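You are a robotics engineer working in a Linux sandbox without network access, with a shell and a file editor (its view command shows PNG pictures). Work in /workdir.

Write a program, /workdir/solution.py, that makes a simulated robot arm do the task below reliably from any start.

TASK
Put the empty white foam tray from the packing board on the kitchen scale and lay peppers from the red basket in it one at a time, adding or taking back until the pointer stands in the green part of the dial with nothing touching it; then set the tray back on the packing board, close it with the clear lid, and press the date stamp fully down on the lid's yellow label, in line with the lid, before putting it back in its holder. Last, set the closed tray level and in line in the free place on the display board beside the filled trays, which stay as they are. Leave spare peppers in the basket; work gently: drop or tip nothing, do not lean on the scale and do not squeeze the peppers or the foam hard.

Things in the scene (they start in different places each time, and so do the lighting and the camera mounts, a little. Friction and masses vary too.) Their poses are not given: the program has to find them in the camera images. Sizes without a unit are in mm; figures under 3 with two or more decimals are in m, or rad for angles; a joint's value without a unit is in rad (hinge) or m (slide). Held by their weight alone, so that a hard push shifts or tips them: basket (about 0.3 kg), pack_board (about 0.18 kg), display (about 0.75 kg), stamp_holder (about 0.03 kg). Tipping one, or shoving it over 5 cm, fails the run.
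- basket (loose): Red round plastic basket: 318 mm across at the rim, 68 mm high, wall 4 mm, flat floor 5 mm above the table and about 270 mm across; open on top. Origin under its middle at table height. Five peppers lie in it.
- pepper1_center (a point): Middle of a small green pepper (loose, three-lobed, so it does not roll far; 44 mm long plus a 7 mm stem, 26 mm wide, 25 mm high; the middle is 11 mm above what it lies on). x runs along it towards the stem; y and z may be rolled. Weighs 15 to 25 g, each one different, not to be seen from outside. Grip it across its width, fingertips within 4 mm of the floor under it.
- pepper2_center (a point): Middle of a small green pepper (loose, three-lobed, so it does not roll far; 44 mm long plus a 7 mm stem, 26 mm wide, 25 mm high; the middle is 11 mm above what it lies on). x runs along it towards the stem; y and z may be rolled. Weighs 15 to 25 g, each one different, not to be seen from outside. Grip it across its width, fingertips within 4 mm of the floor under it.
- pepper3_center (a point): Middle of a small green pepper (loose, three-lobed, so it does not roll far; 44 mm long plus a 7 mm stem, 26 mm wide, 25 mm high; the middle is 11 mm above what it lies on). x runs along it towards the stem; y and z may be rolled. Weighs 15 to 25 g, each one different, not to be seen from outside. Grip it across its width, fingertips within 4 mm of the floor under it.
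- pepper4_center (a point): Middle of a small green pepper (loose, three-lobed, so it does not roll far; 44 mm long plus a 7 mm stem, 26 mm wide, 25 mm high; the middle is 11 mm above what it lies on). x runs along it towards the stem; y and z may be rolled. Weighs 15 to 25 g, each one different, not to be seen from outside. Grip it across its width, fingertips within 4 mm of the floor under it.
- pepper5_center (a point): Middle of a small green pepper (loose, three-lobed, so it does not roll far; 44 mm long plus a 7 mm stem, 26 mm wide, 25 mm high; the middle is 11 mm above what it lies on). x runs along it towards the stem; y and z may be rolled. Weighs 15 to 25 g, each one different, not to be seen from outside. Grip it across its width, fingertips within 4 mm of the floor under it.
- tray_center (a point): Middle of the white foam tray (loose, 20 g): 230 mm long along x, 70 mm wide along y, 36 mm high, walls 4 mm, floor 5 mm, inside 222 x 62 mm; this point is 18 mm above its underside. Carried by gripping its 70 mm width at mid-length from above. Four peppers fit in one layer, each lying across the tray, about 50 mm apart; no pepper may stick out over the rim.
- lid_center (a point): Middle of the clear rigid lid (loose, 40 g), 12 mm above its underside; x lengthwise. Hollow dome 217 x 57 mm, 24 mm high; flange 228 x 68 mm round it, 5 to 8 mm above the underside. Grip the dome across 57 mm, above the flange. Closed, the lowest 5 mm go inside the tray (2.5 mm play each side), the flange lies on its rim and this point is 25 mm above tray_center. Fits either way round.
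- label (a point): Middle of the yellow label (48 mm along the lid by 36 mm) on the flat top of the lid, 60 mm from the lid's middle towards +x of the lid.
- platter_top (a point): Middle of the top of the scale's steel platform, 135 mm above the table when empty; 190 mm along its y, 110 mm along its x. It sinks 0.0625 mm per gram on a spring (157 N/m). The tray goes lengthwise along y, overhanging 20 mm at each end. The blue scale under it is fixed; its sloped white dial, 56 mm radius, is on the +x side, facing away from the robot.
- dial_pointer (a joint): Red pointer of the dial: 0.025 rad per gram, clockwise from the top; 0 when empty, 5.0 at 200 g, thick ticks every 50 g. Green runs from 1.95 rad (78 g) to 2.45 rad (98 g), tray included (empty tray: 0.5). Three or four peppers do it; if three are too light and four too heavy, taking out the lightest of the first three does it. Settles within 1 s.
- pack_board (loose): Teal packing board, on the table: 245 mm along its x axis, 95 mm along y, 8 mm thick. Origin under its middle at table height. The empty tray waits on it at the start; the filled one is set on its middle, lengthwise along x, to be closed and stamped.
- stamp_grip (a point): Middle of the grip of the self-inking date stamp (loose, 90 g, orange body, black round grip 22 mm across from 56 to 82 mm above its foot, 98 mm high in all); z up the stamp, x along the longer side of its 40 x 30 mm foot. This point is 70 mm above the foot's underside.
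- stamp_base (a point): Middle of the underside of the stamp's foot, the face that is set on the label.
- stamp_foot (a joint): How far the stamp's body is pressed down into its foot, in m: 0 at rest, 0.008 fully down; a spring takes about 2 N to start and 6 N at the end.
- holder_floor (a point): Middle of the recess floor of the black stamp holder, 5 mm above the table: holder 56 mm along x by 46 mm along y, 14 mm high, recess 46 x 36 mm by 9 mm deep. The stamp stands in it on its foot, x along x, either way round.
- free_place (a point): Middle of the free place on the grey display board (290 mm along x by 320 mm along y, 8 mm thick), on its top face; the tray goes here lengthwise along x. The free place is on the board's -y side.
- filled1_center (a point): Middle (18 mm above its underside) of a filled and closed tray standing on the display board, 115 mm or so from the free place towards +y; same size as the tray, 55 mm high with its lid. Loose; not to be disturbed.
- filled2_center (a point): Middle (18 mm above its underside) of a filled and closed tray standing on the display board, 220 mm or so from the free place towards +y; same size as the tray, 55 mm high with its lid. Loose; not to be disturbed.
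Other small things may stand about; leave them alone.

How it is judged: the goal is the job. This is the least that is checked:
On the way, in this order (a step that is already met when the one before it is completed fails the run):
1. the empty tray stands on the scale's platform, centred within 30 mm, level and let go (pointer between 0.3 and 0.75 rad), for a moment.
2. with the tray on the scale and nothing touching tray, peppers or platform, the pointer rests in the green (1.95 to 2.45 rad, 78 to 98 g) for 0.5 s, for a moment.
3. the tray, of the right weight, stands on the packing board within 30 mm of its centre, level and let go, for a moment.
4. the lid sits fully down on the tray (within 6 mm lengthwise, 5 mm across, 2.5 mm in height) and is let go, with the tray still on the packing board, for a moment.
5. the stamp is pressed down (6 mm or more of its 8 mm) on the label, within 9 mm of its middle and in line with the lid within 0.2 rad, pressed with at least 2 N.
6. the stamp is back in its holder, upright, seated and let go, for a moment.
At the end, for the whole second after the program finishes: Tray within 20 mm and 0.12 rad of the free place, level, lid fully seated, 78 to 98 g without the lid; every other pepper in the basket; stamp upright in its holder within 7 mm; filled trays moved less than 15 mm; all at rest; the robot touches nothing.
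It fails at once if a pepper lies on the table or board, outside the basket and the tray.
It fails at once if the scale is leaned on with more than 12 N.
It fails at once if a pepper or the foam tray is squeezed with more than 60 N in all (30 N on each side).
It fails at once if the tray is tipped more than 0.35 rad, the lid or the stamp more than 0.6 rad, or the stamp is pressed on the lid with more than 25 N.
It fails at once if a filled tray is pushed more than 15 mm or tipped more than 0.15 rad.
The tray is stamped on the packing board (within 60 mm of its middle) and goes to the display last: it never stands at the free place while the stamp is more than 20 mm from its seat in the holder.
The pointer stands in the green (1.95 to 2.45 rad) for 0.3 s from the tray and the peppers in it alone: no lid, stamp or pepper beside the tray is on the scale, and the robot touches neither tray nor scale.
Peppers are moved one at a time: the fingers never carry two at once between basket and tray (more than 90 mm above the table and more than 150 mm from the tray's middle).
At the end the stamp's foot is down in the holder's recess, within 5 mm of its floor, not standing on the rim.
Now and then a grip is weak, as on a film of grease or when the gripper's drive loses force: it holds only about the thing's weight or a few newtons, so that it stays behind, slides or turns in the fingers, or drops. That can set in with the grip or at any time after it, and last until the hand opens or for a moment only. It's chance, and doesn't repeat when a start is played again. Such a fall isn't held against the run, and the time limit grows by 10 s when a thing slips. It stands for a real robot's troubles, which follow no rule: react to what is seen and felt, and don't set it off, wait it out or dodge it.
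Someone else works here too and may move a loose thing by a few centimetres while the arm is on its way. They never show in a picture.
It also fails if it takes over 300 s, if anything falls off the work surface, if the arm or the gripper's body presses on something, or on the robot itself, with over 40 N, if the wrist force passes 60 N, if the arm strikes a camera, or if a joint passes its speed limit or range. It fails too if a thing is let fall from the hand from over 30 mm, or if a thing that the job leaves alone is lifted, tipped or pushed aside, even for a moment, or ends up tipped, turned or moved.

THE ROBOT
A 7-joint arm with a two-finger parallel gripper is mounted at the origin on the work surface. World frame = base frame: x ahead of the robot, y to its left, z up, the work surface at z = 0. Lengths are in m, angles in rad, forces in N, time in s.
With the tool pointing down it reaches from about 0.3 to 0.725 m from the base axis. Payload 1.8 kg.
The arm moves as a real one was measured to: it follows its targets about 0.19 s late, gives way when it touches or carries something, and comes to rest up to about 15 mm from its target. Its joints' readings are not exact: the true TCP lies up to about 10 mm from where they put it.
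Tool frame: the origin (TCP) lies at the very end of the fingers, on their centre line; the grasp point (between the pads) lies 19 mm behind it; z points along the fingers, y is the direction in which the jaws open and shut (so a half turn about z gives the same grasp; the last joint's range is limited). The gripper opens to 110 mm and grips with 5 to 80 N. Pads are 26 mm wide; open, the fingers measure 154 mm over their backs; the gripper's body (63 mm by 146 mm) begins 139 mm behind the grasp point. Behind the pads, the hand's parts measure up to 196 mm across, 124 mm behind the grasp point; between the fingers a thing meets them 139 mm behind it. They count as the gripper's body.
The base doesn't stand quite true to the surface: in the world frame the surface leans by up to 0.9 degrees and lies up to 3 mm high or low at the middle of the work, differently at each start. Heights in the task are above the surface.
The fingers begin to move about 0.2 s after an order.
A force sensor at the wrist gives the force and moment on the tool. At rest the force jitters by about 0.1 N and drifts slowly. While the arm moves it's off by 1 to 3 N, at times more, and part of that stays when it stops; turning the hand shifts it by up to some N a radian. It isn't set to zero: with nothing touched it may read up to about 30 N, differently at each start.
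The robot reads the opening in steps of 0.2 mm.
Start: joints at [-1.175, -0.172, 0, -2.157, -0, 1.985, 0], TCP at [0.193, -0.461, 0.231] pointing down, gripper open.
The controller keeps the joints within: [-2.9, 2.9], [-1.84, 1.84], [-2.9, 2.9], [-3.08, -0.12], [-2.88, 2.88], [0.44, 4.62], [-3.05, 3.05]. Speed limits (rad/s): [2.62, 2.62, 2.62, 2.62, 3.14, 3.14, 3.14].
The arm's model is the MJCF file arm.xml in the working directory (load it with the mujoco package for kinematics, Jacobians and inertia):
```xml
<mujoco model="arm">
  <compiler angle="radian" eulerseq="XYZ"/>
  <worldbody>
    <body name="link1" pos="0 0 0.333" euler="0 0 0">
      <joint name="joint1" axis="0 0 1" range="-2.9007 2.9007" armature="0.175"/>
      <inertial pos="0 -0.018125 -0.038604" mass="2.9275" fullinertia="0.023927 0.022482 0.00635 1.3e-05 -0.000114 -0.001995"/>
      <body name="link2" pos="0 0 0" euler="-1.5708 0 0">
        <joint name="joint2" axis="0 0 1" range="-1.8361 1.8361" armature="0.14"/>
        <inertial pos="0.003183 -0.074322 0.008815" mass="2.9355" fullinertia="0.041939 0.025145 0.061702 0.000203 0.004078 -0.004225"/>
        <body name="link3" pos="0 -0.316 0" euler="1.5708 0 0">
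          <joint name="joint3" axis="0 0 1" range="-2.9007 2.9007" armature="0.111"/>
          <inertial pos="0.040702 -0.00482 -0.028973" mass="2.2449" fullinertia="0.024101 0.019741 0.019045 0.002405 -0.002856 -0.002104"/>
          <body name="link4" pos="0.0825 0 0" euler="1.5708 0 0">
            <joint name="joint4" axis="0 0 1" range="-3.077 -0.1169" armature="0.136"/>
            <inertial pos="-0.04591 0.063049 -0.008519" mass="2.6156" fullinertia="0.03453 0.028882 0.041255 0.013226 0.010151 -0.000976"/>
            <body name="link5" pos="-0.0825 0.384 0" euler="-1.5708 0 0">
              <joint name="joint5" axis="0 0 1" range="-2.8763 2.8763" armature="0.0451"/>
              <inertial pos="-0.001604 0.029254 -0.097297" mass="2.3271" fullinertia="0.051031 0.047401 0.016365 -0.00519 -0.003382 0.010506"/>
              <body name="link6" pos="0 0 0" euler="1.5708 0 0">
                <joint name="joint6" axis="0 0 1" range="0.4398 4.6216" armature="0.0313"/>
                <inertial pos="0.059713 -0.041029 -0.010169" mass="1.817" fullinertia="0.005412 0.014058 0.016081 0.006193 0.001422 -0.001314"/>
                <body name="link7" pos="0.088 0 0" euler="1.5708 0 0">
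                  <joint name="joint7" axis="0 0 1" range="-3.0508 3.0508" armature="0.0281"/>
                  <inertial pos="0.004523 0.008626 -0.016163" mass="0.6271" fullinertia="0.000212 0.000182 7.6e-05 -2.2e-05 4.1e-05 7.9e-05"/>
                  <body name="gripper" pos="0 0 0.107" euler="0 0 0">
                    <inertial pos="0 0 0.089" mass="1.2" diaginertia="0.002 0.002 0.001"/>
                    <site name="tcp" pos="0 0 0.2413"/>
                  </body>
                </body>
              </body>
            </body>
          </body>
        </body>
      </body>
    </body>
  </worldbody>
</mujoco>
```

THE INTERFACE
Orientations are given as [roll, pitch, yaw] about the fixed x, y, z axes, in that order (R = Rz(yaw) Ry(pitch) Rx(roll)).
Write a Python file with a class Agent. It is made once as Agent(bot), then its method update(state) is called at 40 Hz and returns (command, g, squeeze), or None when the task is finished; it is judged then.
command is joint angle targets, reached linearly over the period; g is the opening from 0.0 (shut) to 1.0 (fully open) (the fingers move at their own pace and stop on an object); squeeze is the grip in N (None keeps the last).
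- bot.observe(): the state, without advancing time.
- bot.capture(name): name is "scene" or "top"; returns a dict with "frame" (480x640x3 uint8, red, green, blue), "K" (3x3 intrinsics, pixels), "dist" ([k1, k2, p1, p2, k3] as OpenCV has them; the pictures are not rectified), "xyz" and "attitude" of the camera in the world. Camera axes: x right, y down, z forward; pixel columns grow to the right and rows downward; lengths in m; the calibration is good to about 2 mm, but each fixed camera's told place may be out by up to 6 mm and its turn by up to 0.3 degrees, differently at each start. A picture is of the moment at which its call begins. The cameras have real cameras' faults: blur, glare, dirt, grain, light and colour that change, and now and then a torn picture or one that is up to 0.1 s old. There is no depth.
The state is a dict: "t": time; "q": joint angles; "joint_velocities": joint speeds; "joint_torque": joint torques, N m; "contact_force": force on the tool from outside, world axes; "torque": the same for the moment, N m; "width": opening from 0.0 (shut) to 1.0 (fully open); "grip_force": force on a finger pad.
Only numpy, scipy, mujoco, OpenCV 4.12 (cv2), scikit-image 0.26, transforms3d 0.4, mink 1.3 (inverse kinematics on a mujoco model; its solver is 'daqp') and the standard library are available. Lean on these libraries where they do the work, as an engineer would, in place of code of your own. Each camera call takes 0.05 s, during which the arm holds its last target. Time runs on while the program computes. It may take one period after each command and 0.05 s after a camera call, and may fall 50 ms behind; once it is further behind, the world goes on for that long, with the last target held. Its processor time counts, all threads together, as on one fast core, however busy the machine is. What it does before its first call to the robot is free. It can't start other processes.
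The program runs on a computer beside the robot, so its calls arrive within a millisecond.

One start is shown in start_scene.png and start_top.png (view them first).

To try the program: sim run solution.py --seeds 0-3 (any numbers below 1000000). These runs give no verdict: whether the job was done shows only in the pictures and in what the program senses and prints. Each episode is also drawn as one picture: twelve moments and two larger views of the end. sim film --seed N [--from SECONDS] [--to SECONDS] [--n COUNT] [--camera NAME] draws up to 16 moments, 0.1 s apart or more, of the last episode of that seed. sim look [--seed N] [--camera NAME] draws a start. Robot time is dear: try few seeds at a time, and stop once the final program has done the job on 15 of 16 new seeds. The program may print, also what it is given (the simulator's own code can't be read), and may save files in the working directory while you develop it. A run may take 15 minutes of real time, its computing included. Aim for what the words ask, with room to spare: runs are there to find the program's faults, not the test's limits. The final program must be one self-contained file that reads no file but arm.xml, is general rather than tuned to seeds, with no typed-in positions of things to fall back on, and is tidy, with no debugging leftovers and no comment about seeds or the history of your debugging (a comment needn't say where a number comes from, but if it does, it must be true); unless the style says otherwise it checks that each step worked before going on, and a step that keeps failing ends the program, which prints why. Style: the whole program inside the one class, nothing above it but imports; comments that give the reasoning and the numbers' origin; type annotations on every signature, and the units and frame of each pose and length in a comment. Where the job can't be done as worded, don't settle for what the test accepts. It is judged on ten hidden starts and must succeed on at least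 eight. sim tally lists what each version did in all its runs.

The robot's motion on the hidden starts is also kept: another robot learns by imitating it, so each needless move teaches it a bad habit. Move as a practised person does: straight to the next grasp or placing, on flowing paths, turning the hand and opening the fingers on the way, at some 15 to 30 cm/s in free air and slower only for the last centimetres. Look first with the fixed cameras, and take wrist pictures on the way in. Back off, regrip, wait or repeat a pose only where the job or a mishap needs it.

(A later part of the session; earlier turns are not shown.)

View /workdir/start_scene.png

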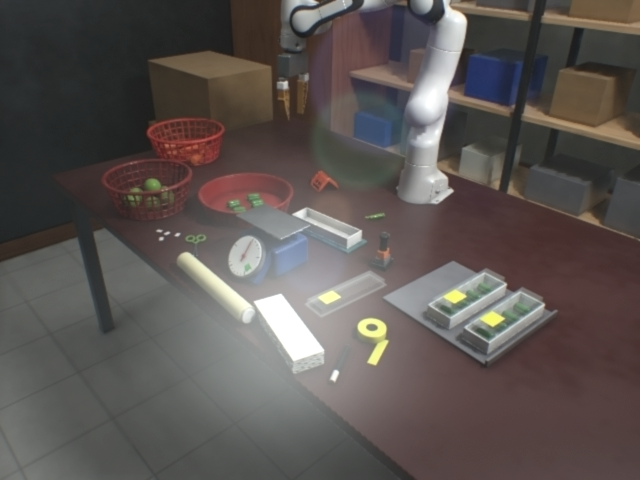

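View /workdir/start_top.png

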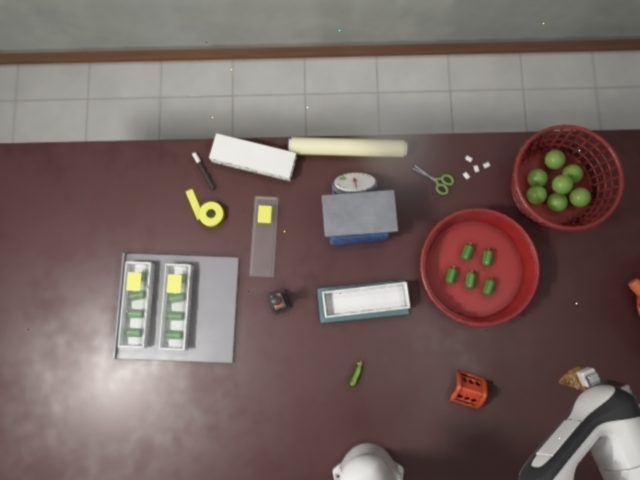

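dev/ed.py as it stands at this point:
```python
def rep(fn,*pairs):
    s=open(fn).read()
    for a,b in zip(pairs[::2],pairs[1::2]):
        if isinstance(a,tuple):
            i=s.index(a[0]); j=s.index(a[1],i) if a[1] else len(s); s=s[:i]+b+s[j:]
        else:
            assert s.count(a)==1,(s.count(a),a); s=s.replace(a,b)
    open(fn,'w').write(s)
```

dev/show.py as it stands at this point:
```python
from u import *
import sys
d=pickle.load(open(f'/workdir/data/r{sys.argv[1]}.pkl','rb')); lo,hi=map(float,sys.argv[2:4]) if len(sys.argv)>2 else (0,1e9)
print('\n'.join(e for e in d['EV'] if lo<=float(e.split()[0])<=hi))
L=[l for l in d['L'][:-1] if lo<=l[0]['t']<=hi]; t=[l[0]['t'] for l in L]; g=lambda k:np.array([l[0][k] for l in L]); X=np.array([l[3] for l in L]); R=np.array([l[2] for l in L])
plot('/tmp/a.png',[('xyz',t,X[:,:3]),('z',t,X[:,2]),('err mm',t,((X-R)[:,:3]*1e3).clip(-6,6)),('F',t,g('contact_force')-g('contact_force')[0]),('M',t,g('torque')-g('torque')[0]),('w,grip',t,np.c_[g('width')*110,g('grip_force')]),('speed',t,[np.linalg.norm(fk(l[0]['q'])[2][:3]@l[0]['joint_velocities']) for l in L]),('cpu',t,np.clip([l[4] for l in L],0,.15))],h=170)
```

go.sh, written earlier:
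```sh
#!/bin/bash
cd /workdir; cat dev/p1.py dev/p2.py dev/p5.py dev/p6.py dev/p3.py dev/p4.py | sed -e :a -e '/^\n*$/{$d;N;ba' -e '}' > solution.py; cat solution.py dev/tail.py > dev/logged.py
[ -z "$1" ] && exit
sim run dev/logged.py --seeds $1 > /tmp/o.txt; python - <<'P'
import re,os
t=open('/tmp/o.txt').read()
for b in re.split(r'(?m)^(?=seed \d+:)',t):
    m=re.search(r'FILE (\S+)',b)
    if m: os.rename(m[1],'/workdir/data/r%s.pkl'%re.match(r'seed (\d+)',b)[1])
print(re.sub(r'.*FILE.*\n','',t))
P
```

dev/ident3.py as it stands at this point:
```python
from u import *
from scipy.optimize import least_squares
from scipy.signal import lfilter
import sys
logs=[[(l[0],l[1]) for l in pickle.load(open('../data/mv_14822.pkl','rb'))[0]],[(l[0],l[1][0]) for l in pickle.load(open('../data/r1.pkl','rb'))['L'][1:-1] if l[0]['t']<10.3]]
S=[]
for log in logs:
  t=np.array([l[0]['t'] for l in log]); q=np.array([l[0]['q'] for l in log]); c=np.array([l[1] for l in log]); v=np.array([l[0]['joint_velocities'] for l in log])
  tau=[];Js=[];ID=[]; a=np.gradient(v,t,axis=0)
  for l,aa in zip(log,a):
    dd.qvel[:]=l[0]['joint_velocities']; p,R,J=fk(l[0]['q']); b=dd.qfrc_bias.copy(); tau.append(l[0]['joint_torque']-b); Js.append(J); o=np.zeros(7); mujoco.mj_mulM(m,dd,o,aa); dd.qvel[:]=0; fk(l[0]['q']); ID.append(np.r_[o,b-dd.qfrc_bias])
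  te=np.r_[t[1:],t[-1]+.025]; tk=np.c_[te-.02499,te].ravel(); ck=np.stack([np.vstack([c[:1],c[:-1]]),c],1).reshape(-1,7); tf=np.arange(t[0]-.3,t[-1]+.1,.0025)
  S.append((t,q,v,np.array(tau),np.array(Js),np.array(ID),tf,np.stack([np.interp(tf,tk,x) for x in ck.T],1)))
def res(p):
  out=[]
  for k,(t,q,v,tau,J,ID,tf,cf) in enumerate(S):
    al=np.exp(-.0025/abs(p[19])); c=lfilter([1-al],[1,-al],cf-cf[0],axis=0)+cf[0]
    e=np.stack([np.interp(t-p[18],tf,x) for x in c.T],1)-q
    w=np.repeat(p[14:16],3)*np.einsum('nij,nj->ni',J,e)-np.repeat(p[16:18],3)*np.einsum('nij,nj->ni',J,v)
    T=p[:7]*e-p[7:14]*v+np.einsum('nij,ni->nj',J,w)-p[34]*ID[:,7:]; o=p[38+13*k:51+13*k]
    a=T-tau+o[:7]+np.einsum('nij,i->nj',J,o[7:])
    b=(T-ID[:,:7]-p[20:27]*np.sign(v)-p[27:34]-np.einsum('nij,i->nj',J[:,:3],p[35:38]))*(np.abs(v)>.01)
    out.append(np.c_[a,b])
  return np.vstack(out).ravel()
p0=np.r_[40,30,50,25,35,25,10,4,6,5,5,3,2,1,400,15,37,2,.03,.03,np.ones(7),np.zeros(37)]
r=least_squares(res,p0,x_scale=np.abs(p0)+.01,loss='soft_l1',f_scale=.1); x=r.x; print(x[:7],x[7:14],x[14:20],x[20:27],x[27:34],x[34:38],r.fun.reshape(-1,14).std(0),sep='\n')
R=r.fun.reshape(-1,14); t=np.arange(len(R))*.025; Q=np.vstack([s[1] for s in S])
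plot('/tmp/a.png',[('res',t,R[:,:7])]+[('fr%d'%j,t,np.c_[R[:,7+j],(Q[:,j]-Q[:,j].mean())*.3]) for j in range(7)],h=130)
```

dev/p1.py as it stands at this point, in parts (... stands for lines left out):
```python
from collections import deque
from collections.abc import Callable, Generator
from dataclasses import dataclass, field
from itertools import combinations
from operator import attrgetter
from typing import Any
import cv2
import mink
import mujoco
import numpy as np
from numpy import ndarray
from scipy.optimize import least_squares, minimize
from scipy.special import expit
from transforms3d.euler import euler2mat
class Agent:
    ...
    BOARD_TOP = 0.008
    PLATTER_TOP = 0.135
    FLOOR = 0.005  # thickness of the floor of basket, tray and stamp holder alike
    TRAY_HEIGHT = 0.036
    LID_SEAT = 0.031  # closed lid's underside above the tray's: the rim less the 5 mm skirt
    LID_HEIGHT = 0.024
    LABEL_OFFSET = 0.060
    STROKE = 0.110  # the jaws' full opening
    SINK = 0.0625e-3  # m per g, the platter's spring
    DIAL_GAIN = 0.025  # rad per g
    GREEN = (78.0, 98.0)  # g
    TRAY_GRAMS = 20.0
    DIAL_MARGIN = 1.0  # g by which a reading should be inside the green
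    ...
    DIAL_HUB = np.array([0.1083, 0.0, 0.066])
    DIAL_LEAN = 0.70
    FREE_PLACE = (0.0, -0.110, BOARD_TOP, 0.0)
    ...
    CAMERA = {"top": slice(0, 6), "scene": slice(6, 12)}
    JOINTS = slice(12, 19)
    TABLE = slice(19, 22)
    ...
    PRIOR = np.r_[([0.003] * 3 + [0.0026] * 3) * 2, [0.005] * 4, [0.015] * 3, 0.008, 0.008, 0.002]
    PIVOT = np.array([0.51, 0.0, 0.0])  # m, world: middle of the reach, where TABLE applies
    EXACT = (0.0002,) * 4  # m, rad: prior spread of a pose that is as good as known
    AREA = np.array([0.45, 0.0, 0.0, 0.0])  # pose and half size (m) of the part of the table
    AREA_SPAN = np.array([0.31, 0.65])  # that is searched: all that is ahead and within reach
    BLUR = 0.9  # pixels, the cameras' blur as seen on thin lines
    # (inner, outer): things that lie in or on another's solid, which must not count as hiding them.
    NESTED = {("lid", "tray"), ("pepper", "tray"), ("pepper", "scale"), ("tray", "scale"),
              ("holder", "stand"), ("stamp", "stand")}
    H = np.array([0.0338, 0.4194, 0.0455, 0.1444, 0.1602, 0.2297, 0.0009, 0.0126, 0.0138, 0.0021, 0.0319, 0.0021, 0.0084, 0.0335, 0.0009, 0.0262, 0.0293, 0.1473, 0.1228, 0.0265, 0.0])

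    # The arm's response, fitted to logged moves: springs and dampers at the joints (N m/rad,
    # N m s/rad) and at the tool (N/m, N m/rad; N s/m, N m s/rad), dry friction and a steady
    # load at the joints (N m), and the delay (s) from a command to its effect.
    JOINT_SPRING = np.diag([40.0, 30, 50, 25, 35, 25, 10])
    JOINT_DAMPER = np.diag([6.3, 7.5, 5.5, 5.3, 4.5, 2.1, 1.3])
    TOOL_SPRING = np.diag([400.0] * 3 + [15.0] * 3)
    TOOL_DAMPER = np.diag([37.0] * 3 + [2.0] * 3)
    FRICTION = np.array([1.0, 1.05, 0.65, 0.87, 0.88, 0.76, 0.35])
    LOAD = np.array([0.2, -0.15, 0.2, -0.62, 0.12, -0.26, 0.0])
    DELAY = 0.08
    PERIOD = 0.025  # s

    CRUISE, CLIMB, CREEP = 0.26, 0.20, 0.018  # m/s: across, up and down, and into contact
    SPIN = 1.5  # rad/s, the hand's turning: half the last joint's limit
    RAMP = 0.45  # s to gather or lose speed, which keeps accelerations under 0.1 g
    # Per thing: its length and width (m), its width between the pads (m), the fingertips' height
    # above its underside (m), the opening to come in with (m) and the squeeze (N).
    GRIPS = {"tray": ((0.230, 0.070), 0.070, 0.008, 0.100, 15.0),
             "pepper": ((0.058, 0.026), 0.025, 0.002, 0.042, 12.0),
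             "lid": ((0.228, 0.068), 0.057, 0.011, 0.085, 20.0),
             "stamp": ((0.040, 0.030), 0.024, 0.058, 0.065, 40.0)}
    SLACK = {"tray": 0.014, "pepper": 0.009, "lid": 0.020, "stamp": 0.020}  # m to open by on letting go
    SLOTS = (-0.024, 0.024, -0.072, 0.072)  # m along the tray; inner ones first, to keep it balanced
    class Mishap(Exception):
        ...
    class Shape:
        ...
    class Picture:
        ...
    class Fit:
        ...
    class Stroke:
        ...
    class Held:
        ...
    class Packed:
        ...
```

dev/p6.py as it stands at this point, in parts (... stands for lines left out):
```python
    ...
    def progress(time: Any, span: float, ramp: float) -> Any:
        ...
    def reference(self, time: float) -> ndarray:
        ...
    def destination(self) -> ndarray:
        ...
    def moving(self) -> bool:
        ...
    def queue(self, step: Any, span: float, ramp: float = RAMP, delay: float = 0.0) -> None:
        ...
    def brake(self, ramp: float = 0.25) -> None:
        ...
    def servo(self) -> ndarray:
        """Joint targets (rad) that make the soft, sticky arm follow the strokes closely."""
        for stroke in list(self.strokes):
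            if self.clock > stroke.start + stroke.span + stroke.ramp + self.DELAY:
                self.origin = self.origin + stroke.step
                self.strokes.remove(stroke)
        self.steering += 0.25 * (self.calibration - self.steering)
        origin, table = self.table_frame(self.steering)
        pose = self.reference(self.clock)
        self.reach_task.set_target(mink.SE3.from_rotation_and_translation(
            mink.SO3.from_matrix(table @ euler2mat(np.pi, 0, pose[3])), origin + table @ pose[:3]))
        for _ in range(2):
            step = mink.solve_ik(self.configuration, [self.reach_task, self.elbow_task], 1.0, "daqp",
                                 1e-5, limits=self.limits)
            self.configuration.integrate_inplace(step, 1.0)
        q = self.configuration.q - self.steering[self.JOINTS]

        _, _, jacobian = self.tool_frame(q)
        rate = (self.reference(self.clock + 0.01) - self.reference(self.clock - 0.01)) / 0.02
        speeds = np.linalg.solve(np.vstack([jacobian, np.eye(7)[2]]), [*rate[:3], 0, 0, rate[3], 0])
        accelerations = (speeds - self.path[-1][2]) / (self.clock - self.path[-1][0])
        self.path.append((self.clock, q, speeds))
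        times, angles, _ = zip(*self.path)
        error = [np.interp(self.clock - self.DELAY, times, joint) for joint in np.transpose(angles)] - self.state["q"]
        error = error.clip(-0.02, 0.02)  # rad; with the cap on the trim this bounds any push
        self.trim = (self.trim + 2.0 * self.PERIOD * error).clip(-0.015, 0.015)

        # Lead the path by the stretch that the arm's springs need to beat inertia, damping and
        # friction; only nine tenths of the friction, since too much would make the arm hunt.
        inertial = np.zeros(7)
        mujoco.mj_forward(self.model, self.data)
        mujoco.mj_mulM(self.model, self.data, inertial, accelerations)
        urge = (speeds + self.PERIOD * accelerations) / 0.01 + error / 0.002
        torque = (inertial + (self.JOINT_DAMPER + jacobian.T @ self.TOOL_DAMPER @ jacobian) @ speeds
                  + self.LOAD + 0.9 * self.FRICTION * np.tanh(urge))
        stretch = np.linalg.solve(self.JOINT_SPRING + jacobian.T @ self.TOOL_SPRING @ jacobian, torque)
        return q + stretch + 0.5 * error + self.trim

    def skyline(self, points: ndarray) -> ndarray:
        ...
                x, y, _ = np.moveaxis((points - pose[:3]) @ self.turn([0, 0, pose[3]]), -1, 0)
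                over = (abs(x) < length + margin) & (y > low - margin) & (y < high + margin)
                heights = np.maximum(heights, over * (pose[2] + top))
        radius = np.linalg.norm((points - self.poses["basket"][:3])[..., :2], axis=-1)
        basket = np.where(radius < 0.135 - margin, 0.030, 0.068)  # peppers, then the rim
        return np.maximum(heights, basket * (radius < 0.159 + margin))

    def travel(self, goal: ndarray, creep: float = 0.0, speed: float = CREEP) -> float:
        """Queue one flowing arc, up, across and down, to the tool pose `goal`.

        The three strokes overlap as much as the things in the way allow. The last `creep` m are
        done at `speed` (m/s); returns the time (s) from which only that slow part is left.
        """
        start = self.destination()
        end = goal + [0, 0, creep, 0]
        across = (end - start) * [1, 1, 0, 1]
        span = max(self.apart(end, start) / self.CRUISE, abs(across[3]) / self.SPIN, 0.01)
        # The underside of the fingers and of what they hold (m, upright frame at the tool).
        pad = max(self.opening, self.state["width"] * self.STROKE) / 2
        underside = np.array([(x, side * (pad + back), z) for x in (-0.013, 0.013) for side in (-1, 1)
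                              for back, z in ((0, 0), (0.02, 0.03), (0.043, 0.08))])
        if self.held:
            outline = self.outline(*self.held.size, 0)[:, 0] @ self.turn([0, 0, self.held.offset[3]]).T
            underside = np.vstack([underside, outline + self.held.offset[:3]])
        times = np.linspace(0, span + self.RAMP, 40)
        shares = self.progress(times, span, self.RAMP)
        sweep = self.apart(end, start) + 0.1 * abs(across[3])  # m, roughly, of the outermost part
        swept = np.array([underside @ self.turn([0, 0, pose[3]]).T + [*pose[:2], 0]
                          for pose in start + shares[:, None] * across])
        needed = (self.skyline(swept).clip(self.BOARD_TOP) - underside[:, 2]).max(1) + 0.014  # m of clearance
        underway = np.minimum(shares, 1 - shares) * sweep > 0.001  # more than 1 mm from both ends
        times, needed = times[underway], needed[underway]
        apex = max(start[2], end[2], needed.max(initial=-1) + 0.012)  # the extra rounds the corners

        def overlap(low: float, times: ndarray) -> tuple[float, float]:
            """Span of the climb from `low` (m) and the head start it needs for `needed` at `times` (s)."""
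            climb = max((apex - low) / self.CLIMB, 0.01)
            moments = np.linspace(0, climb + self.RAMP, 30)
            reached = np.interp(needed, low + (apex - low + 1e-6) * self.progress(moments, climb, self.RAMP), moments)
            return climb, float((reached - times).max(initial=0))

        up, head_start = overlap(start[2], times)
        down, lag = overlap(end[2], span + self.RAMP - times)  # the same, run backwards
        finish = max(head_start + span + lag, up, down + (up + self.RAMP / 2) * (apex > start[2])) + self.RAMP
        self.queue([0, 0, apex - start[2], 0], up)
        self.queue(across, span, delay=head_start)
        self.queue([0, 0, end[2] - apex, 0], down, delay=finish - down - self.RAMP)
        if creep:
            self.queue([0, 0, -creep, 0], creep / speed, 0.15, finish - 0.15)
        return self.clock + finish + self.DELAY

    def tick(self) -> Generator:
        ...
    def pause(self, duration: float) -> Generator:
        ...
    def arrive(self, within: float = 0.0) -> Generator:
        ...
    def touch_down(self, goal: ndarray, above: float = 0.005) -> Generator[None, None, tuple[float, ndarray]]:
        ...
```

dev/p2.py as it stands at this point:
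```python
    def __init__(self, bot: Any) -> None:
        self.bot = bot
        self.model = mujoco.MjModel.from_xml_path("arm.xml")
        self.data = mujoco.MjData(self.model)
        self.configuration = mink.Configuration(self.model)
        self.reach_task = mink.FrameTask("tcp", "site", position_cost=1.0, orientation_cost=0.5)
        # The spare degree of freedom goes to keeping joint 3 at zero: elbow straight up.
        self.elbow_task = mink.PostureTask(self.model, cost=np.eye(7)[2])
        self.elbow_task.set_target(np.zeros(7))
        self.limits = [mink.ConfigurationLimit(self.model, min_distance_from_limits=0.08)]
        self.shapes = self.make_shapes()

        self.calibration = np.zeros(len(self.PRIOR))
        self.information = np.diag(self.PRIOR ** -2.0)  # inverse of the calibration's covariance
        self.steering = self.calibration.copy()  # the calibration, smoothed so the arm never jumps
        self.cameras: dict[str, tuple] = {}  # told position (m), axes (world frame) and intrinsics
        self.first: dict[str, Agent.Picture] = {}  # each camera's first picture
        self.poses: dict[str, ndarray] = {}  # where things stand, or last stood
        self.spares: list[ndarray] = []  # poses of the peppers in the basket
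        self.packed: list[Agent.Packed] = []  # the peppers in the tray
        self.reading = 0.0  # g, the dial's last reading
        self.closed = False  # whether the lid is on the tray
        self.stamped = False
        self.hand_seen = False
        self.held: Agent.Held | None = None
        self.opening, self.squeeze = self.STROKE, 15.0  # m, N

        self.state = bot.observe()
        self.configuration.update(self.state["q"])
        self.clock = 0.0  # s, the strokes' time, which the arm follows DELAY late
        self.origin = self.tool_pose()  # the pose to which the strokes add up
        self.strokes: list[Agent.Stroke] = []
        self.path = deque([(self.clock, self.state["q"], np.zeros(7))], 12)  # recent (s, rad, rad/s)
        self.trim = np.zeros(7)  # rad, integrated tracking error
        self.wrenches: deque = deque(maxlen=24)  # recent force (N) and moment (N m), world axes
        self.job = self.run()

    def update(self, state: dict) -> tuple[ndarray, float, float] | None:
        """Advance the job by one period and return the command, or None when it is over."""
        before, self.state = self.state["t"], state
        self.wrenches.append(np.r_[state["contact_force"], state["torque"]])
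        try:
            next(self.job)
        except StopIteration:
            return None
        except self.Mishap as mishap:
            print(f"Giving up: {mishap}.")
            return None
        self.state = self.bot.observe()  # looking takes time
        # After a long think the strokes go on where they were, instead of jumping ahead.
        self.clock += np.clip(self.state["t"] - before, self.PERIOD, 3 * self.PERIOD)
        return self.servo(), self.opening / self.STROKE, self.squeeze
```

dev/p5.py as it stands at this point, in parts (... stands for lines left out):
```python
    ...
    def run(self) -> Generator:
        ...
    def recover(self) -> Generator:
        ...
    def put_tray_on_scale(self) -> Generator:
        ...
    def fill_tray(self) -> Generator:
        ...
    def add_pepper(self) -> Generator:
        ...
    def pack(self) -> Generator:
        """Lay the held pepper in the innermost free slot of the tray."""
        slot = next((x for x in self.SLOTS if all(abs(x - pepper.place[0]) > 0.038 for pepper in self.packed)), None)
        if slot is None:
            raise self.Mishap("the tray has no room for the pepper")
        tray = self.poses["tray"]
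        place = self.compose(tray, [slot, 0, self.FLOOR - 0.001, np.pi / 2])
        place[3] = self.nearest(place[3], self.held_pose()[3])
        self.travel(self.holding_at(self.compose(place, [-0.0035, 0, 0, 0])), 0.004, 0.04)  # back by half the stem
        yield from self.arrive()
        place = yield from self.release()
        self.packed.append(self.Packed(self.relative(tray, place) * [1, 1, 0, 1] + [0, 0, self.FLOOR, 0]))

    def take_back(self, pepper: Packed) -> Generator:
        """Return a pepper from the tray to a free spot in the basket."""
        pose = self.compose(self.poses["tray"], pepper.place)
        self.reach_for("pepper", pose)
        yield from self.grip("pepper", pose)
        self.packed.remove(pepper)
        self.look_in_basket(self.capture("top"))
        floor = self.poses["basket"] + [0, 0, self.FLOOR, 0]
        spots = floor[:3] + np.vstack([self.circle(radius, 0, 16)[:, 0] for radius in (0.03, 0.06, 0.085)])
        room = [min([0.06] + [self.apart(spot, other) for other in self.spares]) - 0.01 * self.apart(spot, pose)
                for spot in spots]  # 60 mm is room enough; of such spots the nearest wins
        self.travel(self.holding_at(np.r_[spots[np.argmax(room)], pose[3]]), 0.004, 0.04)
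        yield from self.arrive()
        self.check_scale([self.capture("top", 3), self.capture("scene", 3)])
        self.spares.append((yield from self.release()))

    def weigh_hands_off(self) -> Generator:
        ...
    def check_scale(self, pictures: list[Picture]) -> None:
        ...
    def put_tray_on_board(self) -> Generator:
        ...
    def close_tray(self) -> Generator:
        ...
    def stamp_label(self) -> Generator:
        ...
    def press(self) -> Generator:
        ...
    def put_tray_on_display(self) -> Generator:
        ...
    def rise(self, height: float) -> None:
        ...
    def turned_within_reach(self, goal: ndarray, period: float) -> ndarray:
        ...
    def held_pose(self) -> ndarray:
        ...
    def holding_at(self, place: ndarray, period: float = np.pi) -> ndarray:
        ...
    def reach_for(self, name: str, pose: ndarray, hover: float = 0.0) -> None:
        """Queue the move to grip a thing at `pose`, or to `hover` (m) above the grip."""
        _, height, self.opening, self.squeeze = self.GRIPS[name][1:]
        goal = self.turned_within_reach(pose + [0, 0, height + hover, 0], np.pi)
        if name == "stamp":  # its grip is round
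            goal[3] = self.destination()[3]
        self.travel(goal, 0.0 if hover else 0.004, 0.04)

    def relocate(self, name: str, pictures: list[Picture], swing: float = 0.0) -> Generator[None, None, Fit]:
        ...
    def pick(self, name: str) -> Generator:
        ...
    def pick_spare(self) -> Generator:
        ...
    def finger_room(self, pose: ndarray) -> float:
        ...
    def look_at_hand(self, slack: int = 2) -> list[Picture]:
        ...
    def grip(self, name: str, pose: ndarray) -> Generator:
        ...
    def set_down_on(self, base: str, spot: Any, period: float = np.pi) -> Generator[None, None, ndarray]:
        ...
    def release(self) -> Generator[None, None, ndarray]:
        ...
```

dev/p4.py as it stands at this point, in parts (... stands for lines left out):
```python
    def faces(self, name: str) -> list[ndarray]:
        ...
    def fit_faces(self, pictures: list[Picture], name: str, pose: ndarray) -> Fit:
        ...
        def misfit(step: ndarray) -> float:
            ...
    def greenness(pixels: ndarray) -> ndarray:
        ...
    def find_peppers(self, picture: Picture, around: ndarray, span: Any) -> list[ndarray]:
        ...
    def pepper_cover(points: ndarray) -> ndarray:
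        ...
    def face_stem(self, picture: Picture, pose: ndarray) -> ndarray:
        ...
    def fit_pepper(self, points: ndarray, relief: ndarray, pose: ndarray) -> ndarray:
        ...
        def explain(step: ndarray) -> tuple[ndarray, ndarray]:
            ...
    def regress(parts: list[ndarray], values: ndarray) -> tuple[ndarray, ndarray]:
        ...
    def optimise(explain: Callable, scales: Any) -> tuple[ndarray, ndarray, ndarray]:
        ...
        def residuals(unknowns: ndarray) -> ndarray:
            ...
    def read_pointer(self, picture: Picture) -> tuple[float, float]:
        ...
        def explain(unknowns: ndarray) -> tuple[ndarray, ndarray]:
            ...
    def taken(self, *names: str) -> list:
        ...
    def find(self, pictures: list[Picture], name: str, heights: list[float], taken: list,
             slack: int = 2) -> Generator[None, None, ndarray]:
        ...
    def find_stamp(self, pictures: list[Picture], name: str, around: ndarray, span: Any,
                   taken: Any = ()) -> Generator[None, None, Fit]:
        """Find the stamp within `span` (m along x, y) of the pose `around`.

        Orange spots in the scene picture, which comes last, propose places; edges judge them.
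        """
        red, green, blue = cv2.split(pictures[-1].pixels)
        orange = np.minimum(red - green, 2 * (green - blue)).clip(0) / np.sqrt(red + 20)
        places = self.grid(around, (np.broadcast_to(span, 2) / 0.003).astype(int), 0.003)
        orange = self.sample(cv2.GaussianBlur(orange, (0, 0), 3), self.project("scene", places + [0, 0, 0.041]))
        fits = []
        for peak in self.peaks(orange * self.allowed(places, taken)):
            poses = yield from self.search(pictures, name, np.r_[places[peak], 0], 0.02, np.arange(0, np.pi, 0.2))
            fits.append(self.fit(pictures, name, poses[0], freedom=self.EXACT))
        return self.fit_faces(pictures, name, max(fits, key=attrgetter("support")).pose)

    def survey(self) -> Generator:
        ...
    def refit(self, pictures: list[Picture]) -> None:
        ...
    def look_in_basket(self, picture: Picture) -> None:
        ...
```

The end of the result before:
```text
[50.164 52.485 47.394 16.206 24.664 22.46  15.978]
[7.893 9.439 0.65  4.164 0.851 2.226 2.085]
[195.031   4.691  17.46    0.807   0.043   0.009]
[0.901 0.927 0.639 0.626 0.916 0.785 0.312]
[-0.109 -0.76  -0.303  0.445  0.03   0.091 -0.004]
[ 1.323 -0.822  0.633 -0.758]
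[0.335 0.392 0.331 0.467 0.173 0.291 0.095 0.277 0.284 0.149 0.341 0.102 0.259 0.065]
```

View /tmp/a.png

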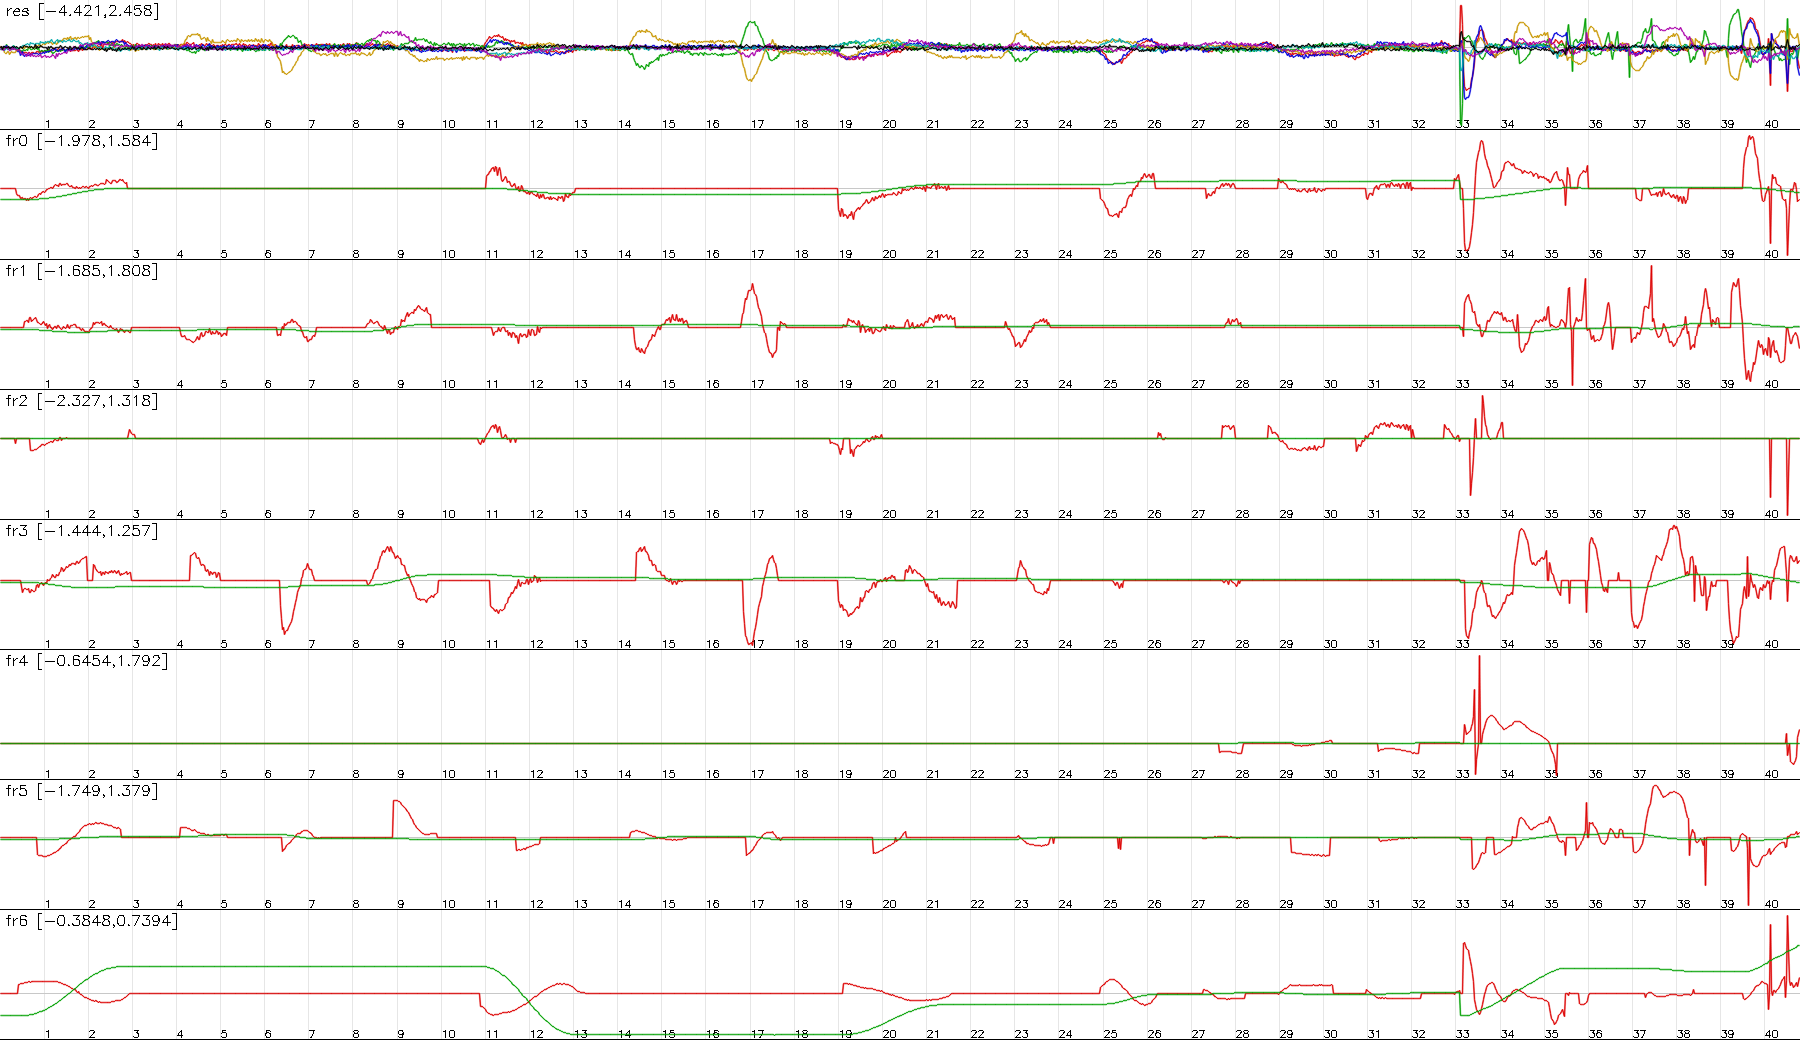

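```bash
cd /workdir/dev; export OMP_NUM_THREADS=1; sed -i 's/Js.append(J); o=/J[:3]+=np.cross(J[3:].T,-.2413*R[:,2]).T; Js.append(J); o=/' ident3.py; python ident3.py
```

View /tmp/a.png

```text
[42.296 30.303 49.462 25.523 34.79  25.085  9.836]
[6.009 7.374 5.695 5.648 3.757 1.935 1.224]
[403.415  15.107  35.402   1.94    0.067   0.   ]
[0.829 1.061 0.648 0.911 0.887 0.77  0.355]
[ 0.301 -0.913  0.201  0.414  0.118  0.036 -0.01 ]
[ 1.079 -1.237 -0.148 -1.531]
[0.241 0.231 0.181 0.076 0.097 0.065 0.058 0.08  0.155 0.034 0.083 0.052 0.076 0.011]
```

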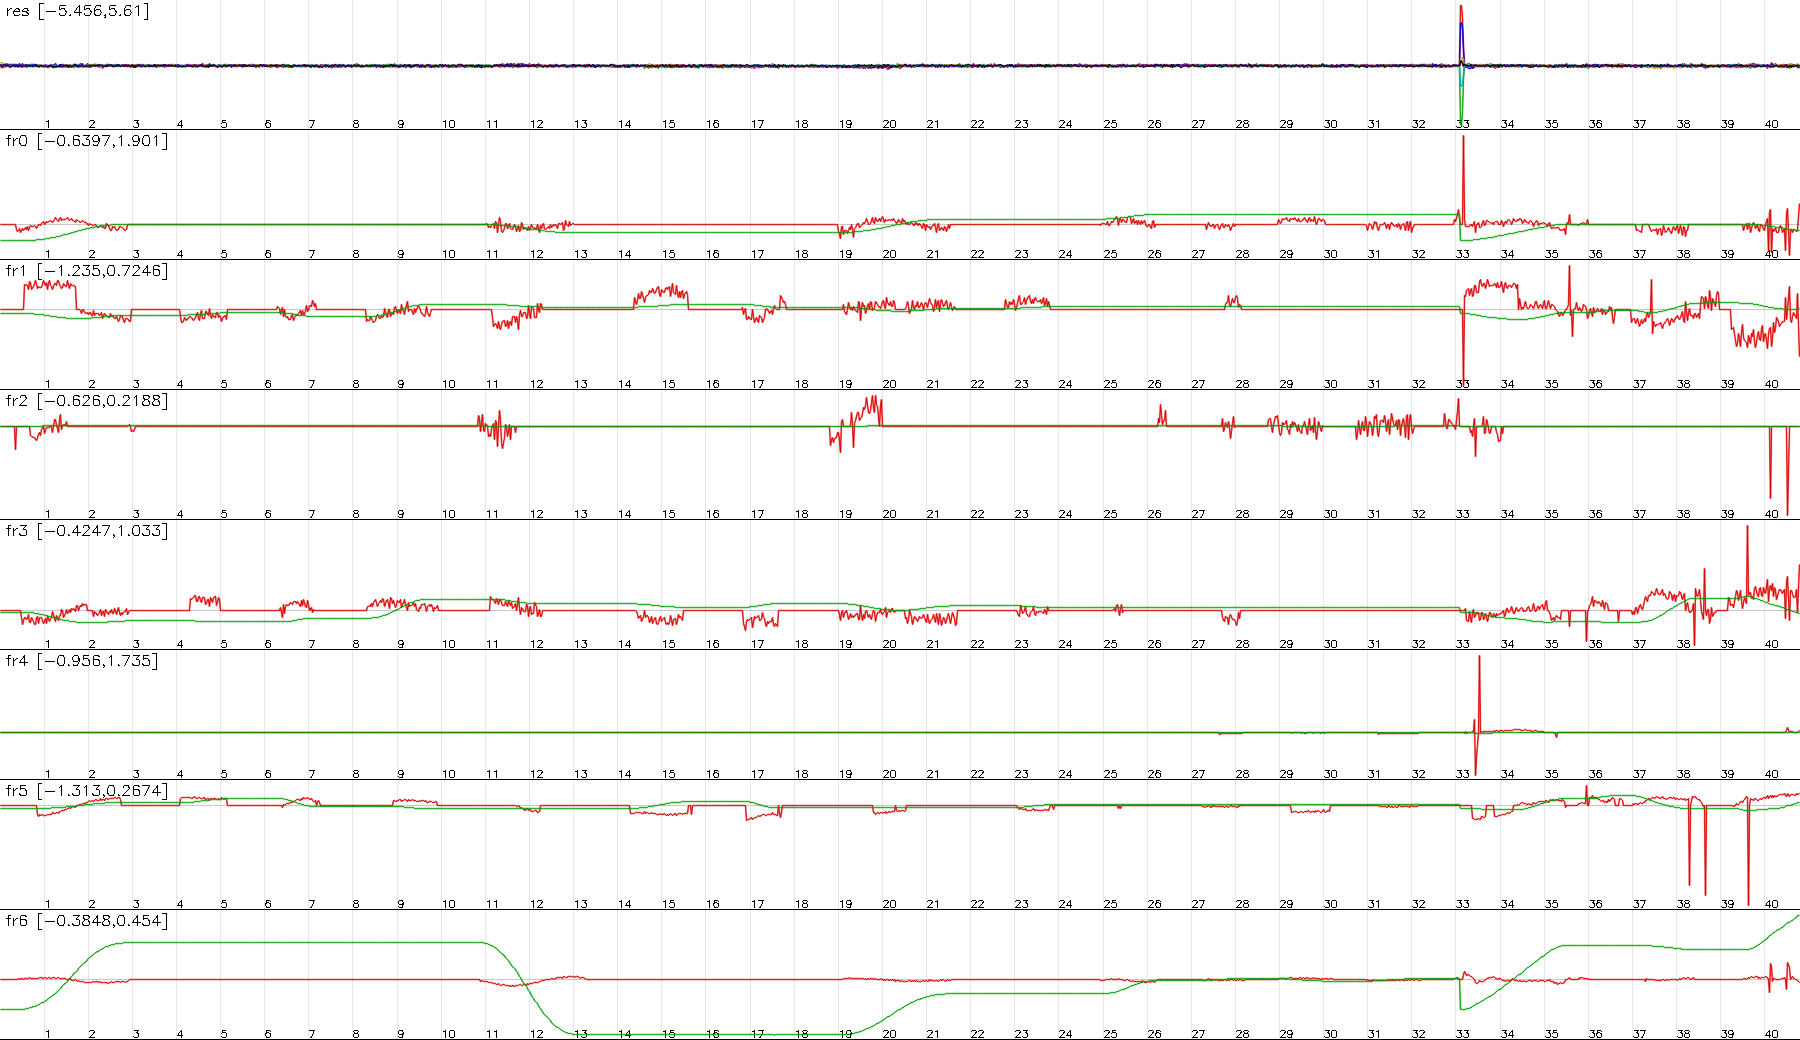

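```bash
cd /workdir/dev; export OMP_NUM_THREADS=1; rm -rf pics; python - <<'E'
from ed import rep
rep('p1.py',('    # The arm\'s response','    PERIOD'),'''    # The arm's response, fitted to logged moves: springs and dampers at the joints (N m/rad,
    # N m s/rad) and at the flange (N/m, N m/rad; N s/m, N m s/rad), dry friction (N m), steady
    # loads at the joints (N m) and the flange (N), and the delay (s) of a command's effect.
    JOINT_SPRING = np.diag([42.0, 30, 50, 25.5, 35, 25, 10])
    JOINT_DAMPER = np.diag([6.0, 7.4, 5.7, 5.6, 3.8, 1.9, 1.2])
    FLANGE_SPRING = np.diag([400.0] * 3 + [15.0] * 3)
    FLANGE_DAMPER = np.diag([35.4] * 3 + [1.95] * 3)
    FRICTION = np.array([0.83, 1.06, 0.65, 0.91, 0.89, 0.77, 0.35])
    JOINT_LOAD = np.array([0.30, -0.91, 0.20, 0.41, 0.12, 0.04, 0.0])
    FLANGE_LOAD = np.array([-1.24, -0.15, -1.53])
    DELAY = 0.092
''')
rep('p6.py',('        torque = (inertial','        return q + stretch'),'''        mujoco.mj_jacBody(self.model, self.data, jacobian[:3], jacobian[3:], self.model.body("gripper").id)
        torque = (inertial + (self.JOINT_DAMPER + jacobian.T @ self.FLANGE_DAMPER @ jacobian) @ speeds
                  + self.JOINT_LOAD + self.FLANGE_LOAD @ jacobian[:3] + 0.9 * self.FRICTION * np.tanh(urge))
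        stretch = np.linalg.solve(self.JOINT_SPRING + jacobian.T @ self.FLANGE_SPRING @ jacobian, torque)
''',
'self.steering += 0.25 * (self.calibration - self.steering)','''change = self.calibration - self.steering
        self.steering += change * min(0.25, 0.001 / (abs(change).max() + 1e-9))''',
'speed: float = CREEP) -> float:','speed: float = CREEP,\n               opening: float | None = None) -> float:',
'''part is left.
''','''part is left.
        The jaws go to `opening` (m) once they have risen clear of what they last held.
''',
'''        underway = np.minimum(shares, 1 - shares) * sweep > 0.001  # more than 1 mm from both ends
''','''        # Clearance is needed from 1 mm past either end, unless the move is a mere correction.
        underway = (np.minimum(shares, 1 - shares) * sweep > 0.001) & (sweep > 0.012)
''',
'''        if creep:
''','''        if opening is not None:
            self.next_opening = self.clock + head_start, opening
        if creep:
''')
rep('p2.py','''        return self.servo()''','''        if self.next_opening and self.clock >= self.next_opening[0]:
            self.opening, self.next_opening = self.next_opening[1], None
        return self.servo()''','''15.0  # m, N
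''','''15.0  # m, N
        self.next_opening: tuple[float, float] | None = None  # when (s) to go to which opening (m)
''')
rep('p5.py','_, height, self.opening, self.squeeze','_, height, opening, self.squeeze','0.004, 0.04)\n\n    def relocate','0.004, 0.04, opening)\n\n    def relocate')
rep('p4.py','''        fits = []
        for peak in''','''        if len(pictures) > 1:  # unlike other orange things, it is mostly black from above
            red = cv2.blur(pictures[0].pixels[..., 0], (15, 15))
            orange /= (self.sample(red, self.project("top", places + [0, 0, 0.041])) + 5) ** 2
        fits = []
        for peak in''','''            fits.append(self.fit(pictures, name, poses[0], freedom=self.EXACT))
''','''            fits.append(self.fit(pictures, name, poses[0], freedom=self.EXACT))
            fits[-1].support *= np.sqrt(orange[peak])
''')
E
python v.py | grep stamp | cut -c1-50 & ./go.sh 1; wait; python show.py 1
```

View /tmp/a.png

```text
    stamp [-0.415 -0.538  0.     1.171] dial [-0.2
    stamp [ 0.001 -0.005 -0.     0.007] dial [0.54
    stamp [-0.003 -0.001 -0.     3.145] dial [-0.3
    stamp [-0.     0.001 -0.     3.154] dial [0.22
    stamp [ 0.001 -0.004 -0.     3.21 ] dial [0.10
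    stamp [-0.001 -0.002  0.    -0.002] dial [-0.0
    stamp [-0.409 -0.907  0.    -0.417] dial [-0.4
    stamp [-0.007 -0.002  0.    -0.012] dial [0.06
    stamp [ 0.    -0.    -0.    -0.012] dial [-0.3
    stamp [-0.005 -0.    -0.    -0.03 ] dial [0.05
    stamp [-0.242 -0.558 -0.     1.301] dial [-0.3
    stamp [-0.001  0.001 -0.     0.001] dial [-0.1
    stamp [-0.005 -0.    -0.    -0.083] dial [ 0.4
    stamp [-0.001 -0.002  0.     0.003] dial [-0.1
    stamp [-0.    -0.002 -0.    -0.017] dial [0.13
    stamp [-0.     0.001 -0.     3.132] dial [-0.1
seed 1: stopped at 58.01 s: the program stopped with an error, or used up its computing time (58.01 s, 1.83 s of it while the program computed)
  peaks (forces smoothed over 0.04 s; joint_speed as a share of its limit): {'wrist_N': 9.64, 'joint_speed': 0.61}
  printed:
    Traceback (most recent call last):
      File "/workdir/dev/logged.py", line 1407, in update
    OSError: [Errno 27] File too large
    TOUCH board -1.8 [-1.57  0.16  6.57  0.    0.73 -0.01]
    TOUCH tray -0.2 [-1.14 -0.1   4.22  0.09  0.29  0.02]
    TOUCH lid 2.8 [-0.58  0.69  2.4   0.14  0.18 -0.01]
    stamp_label at 56.7 s: the hand bumped into something; trying again.
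    Giving up: no recovery.
seed 1 drawn, picture: /workdir/pics/film_20_1.png
1 run

4.6 fit hand top+scene [0.   0.   0.02 0.01] 0.69
4.6 fit display top+scene [-1.25 -3.1  -0.    0.52] 0.88
4.6 fit scale top+scene [-0.61 -3.25 -0.02  0.13] 0.85
4.6 fit basket top+scene [-0.35 -3.01 -0.02 -0.49] 0.87
4.6 fit lid top+scene [-0.28 -2.69  0.02  0.5 ] 0.85
4.6 fit tray top+scene [-0.4  -2.87 -0.    0.09] 0.77
4.6 fit board top+scene [-0.61 -2.69 -0.   -3.47] 0.84
6.0 fit hand top+scene [ 0.    0.01 -0.03 -0.01] 0.72
6.0 GRIP tray 68.57 15.0 [-0.14  0.   -8.34  0.  ]
```

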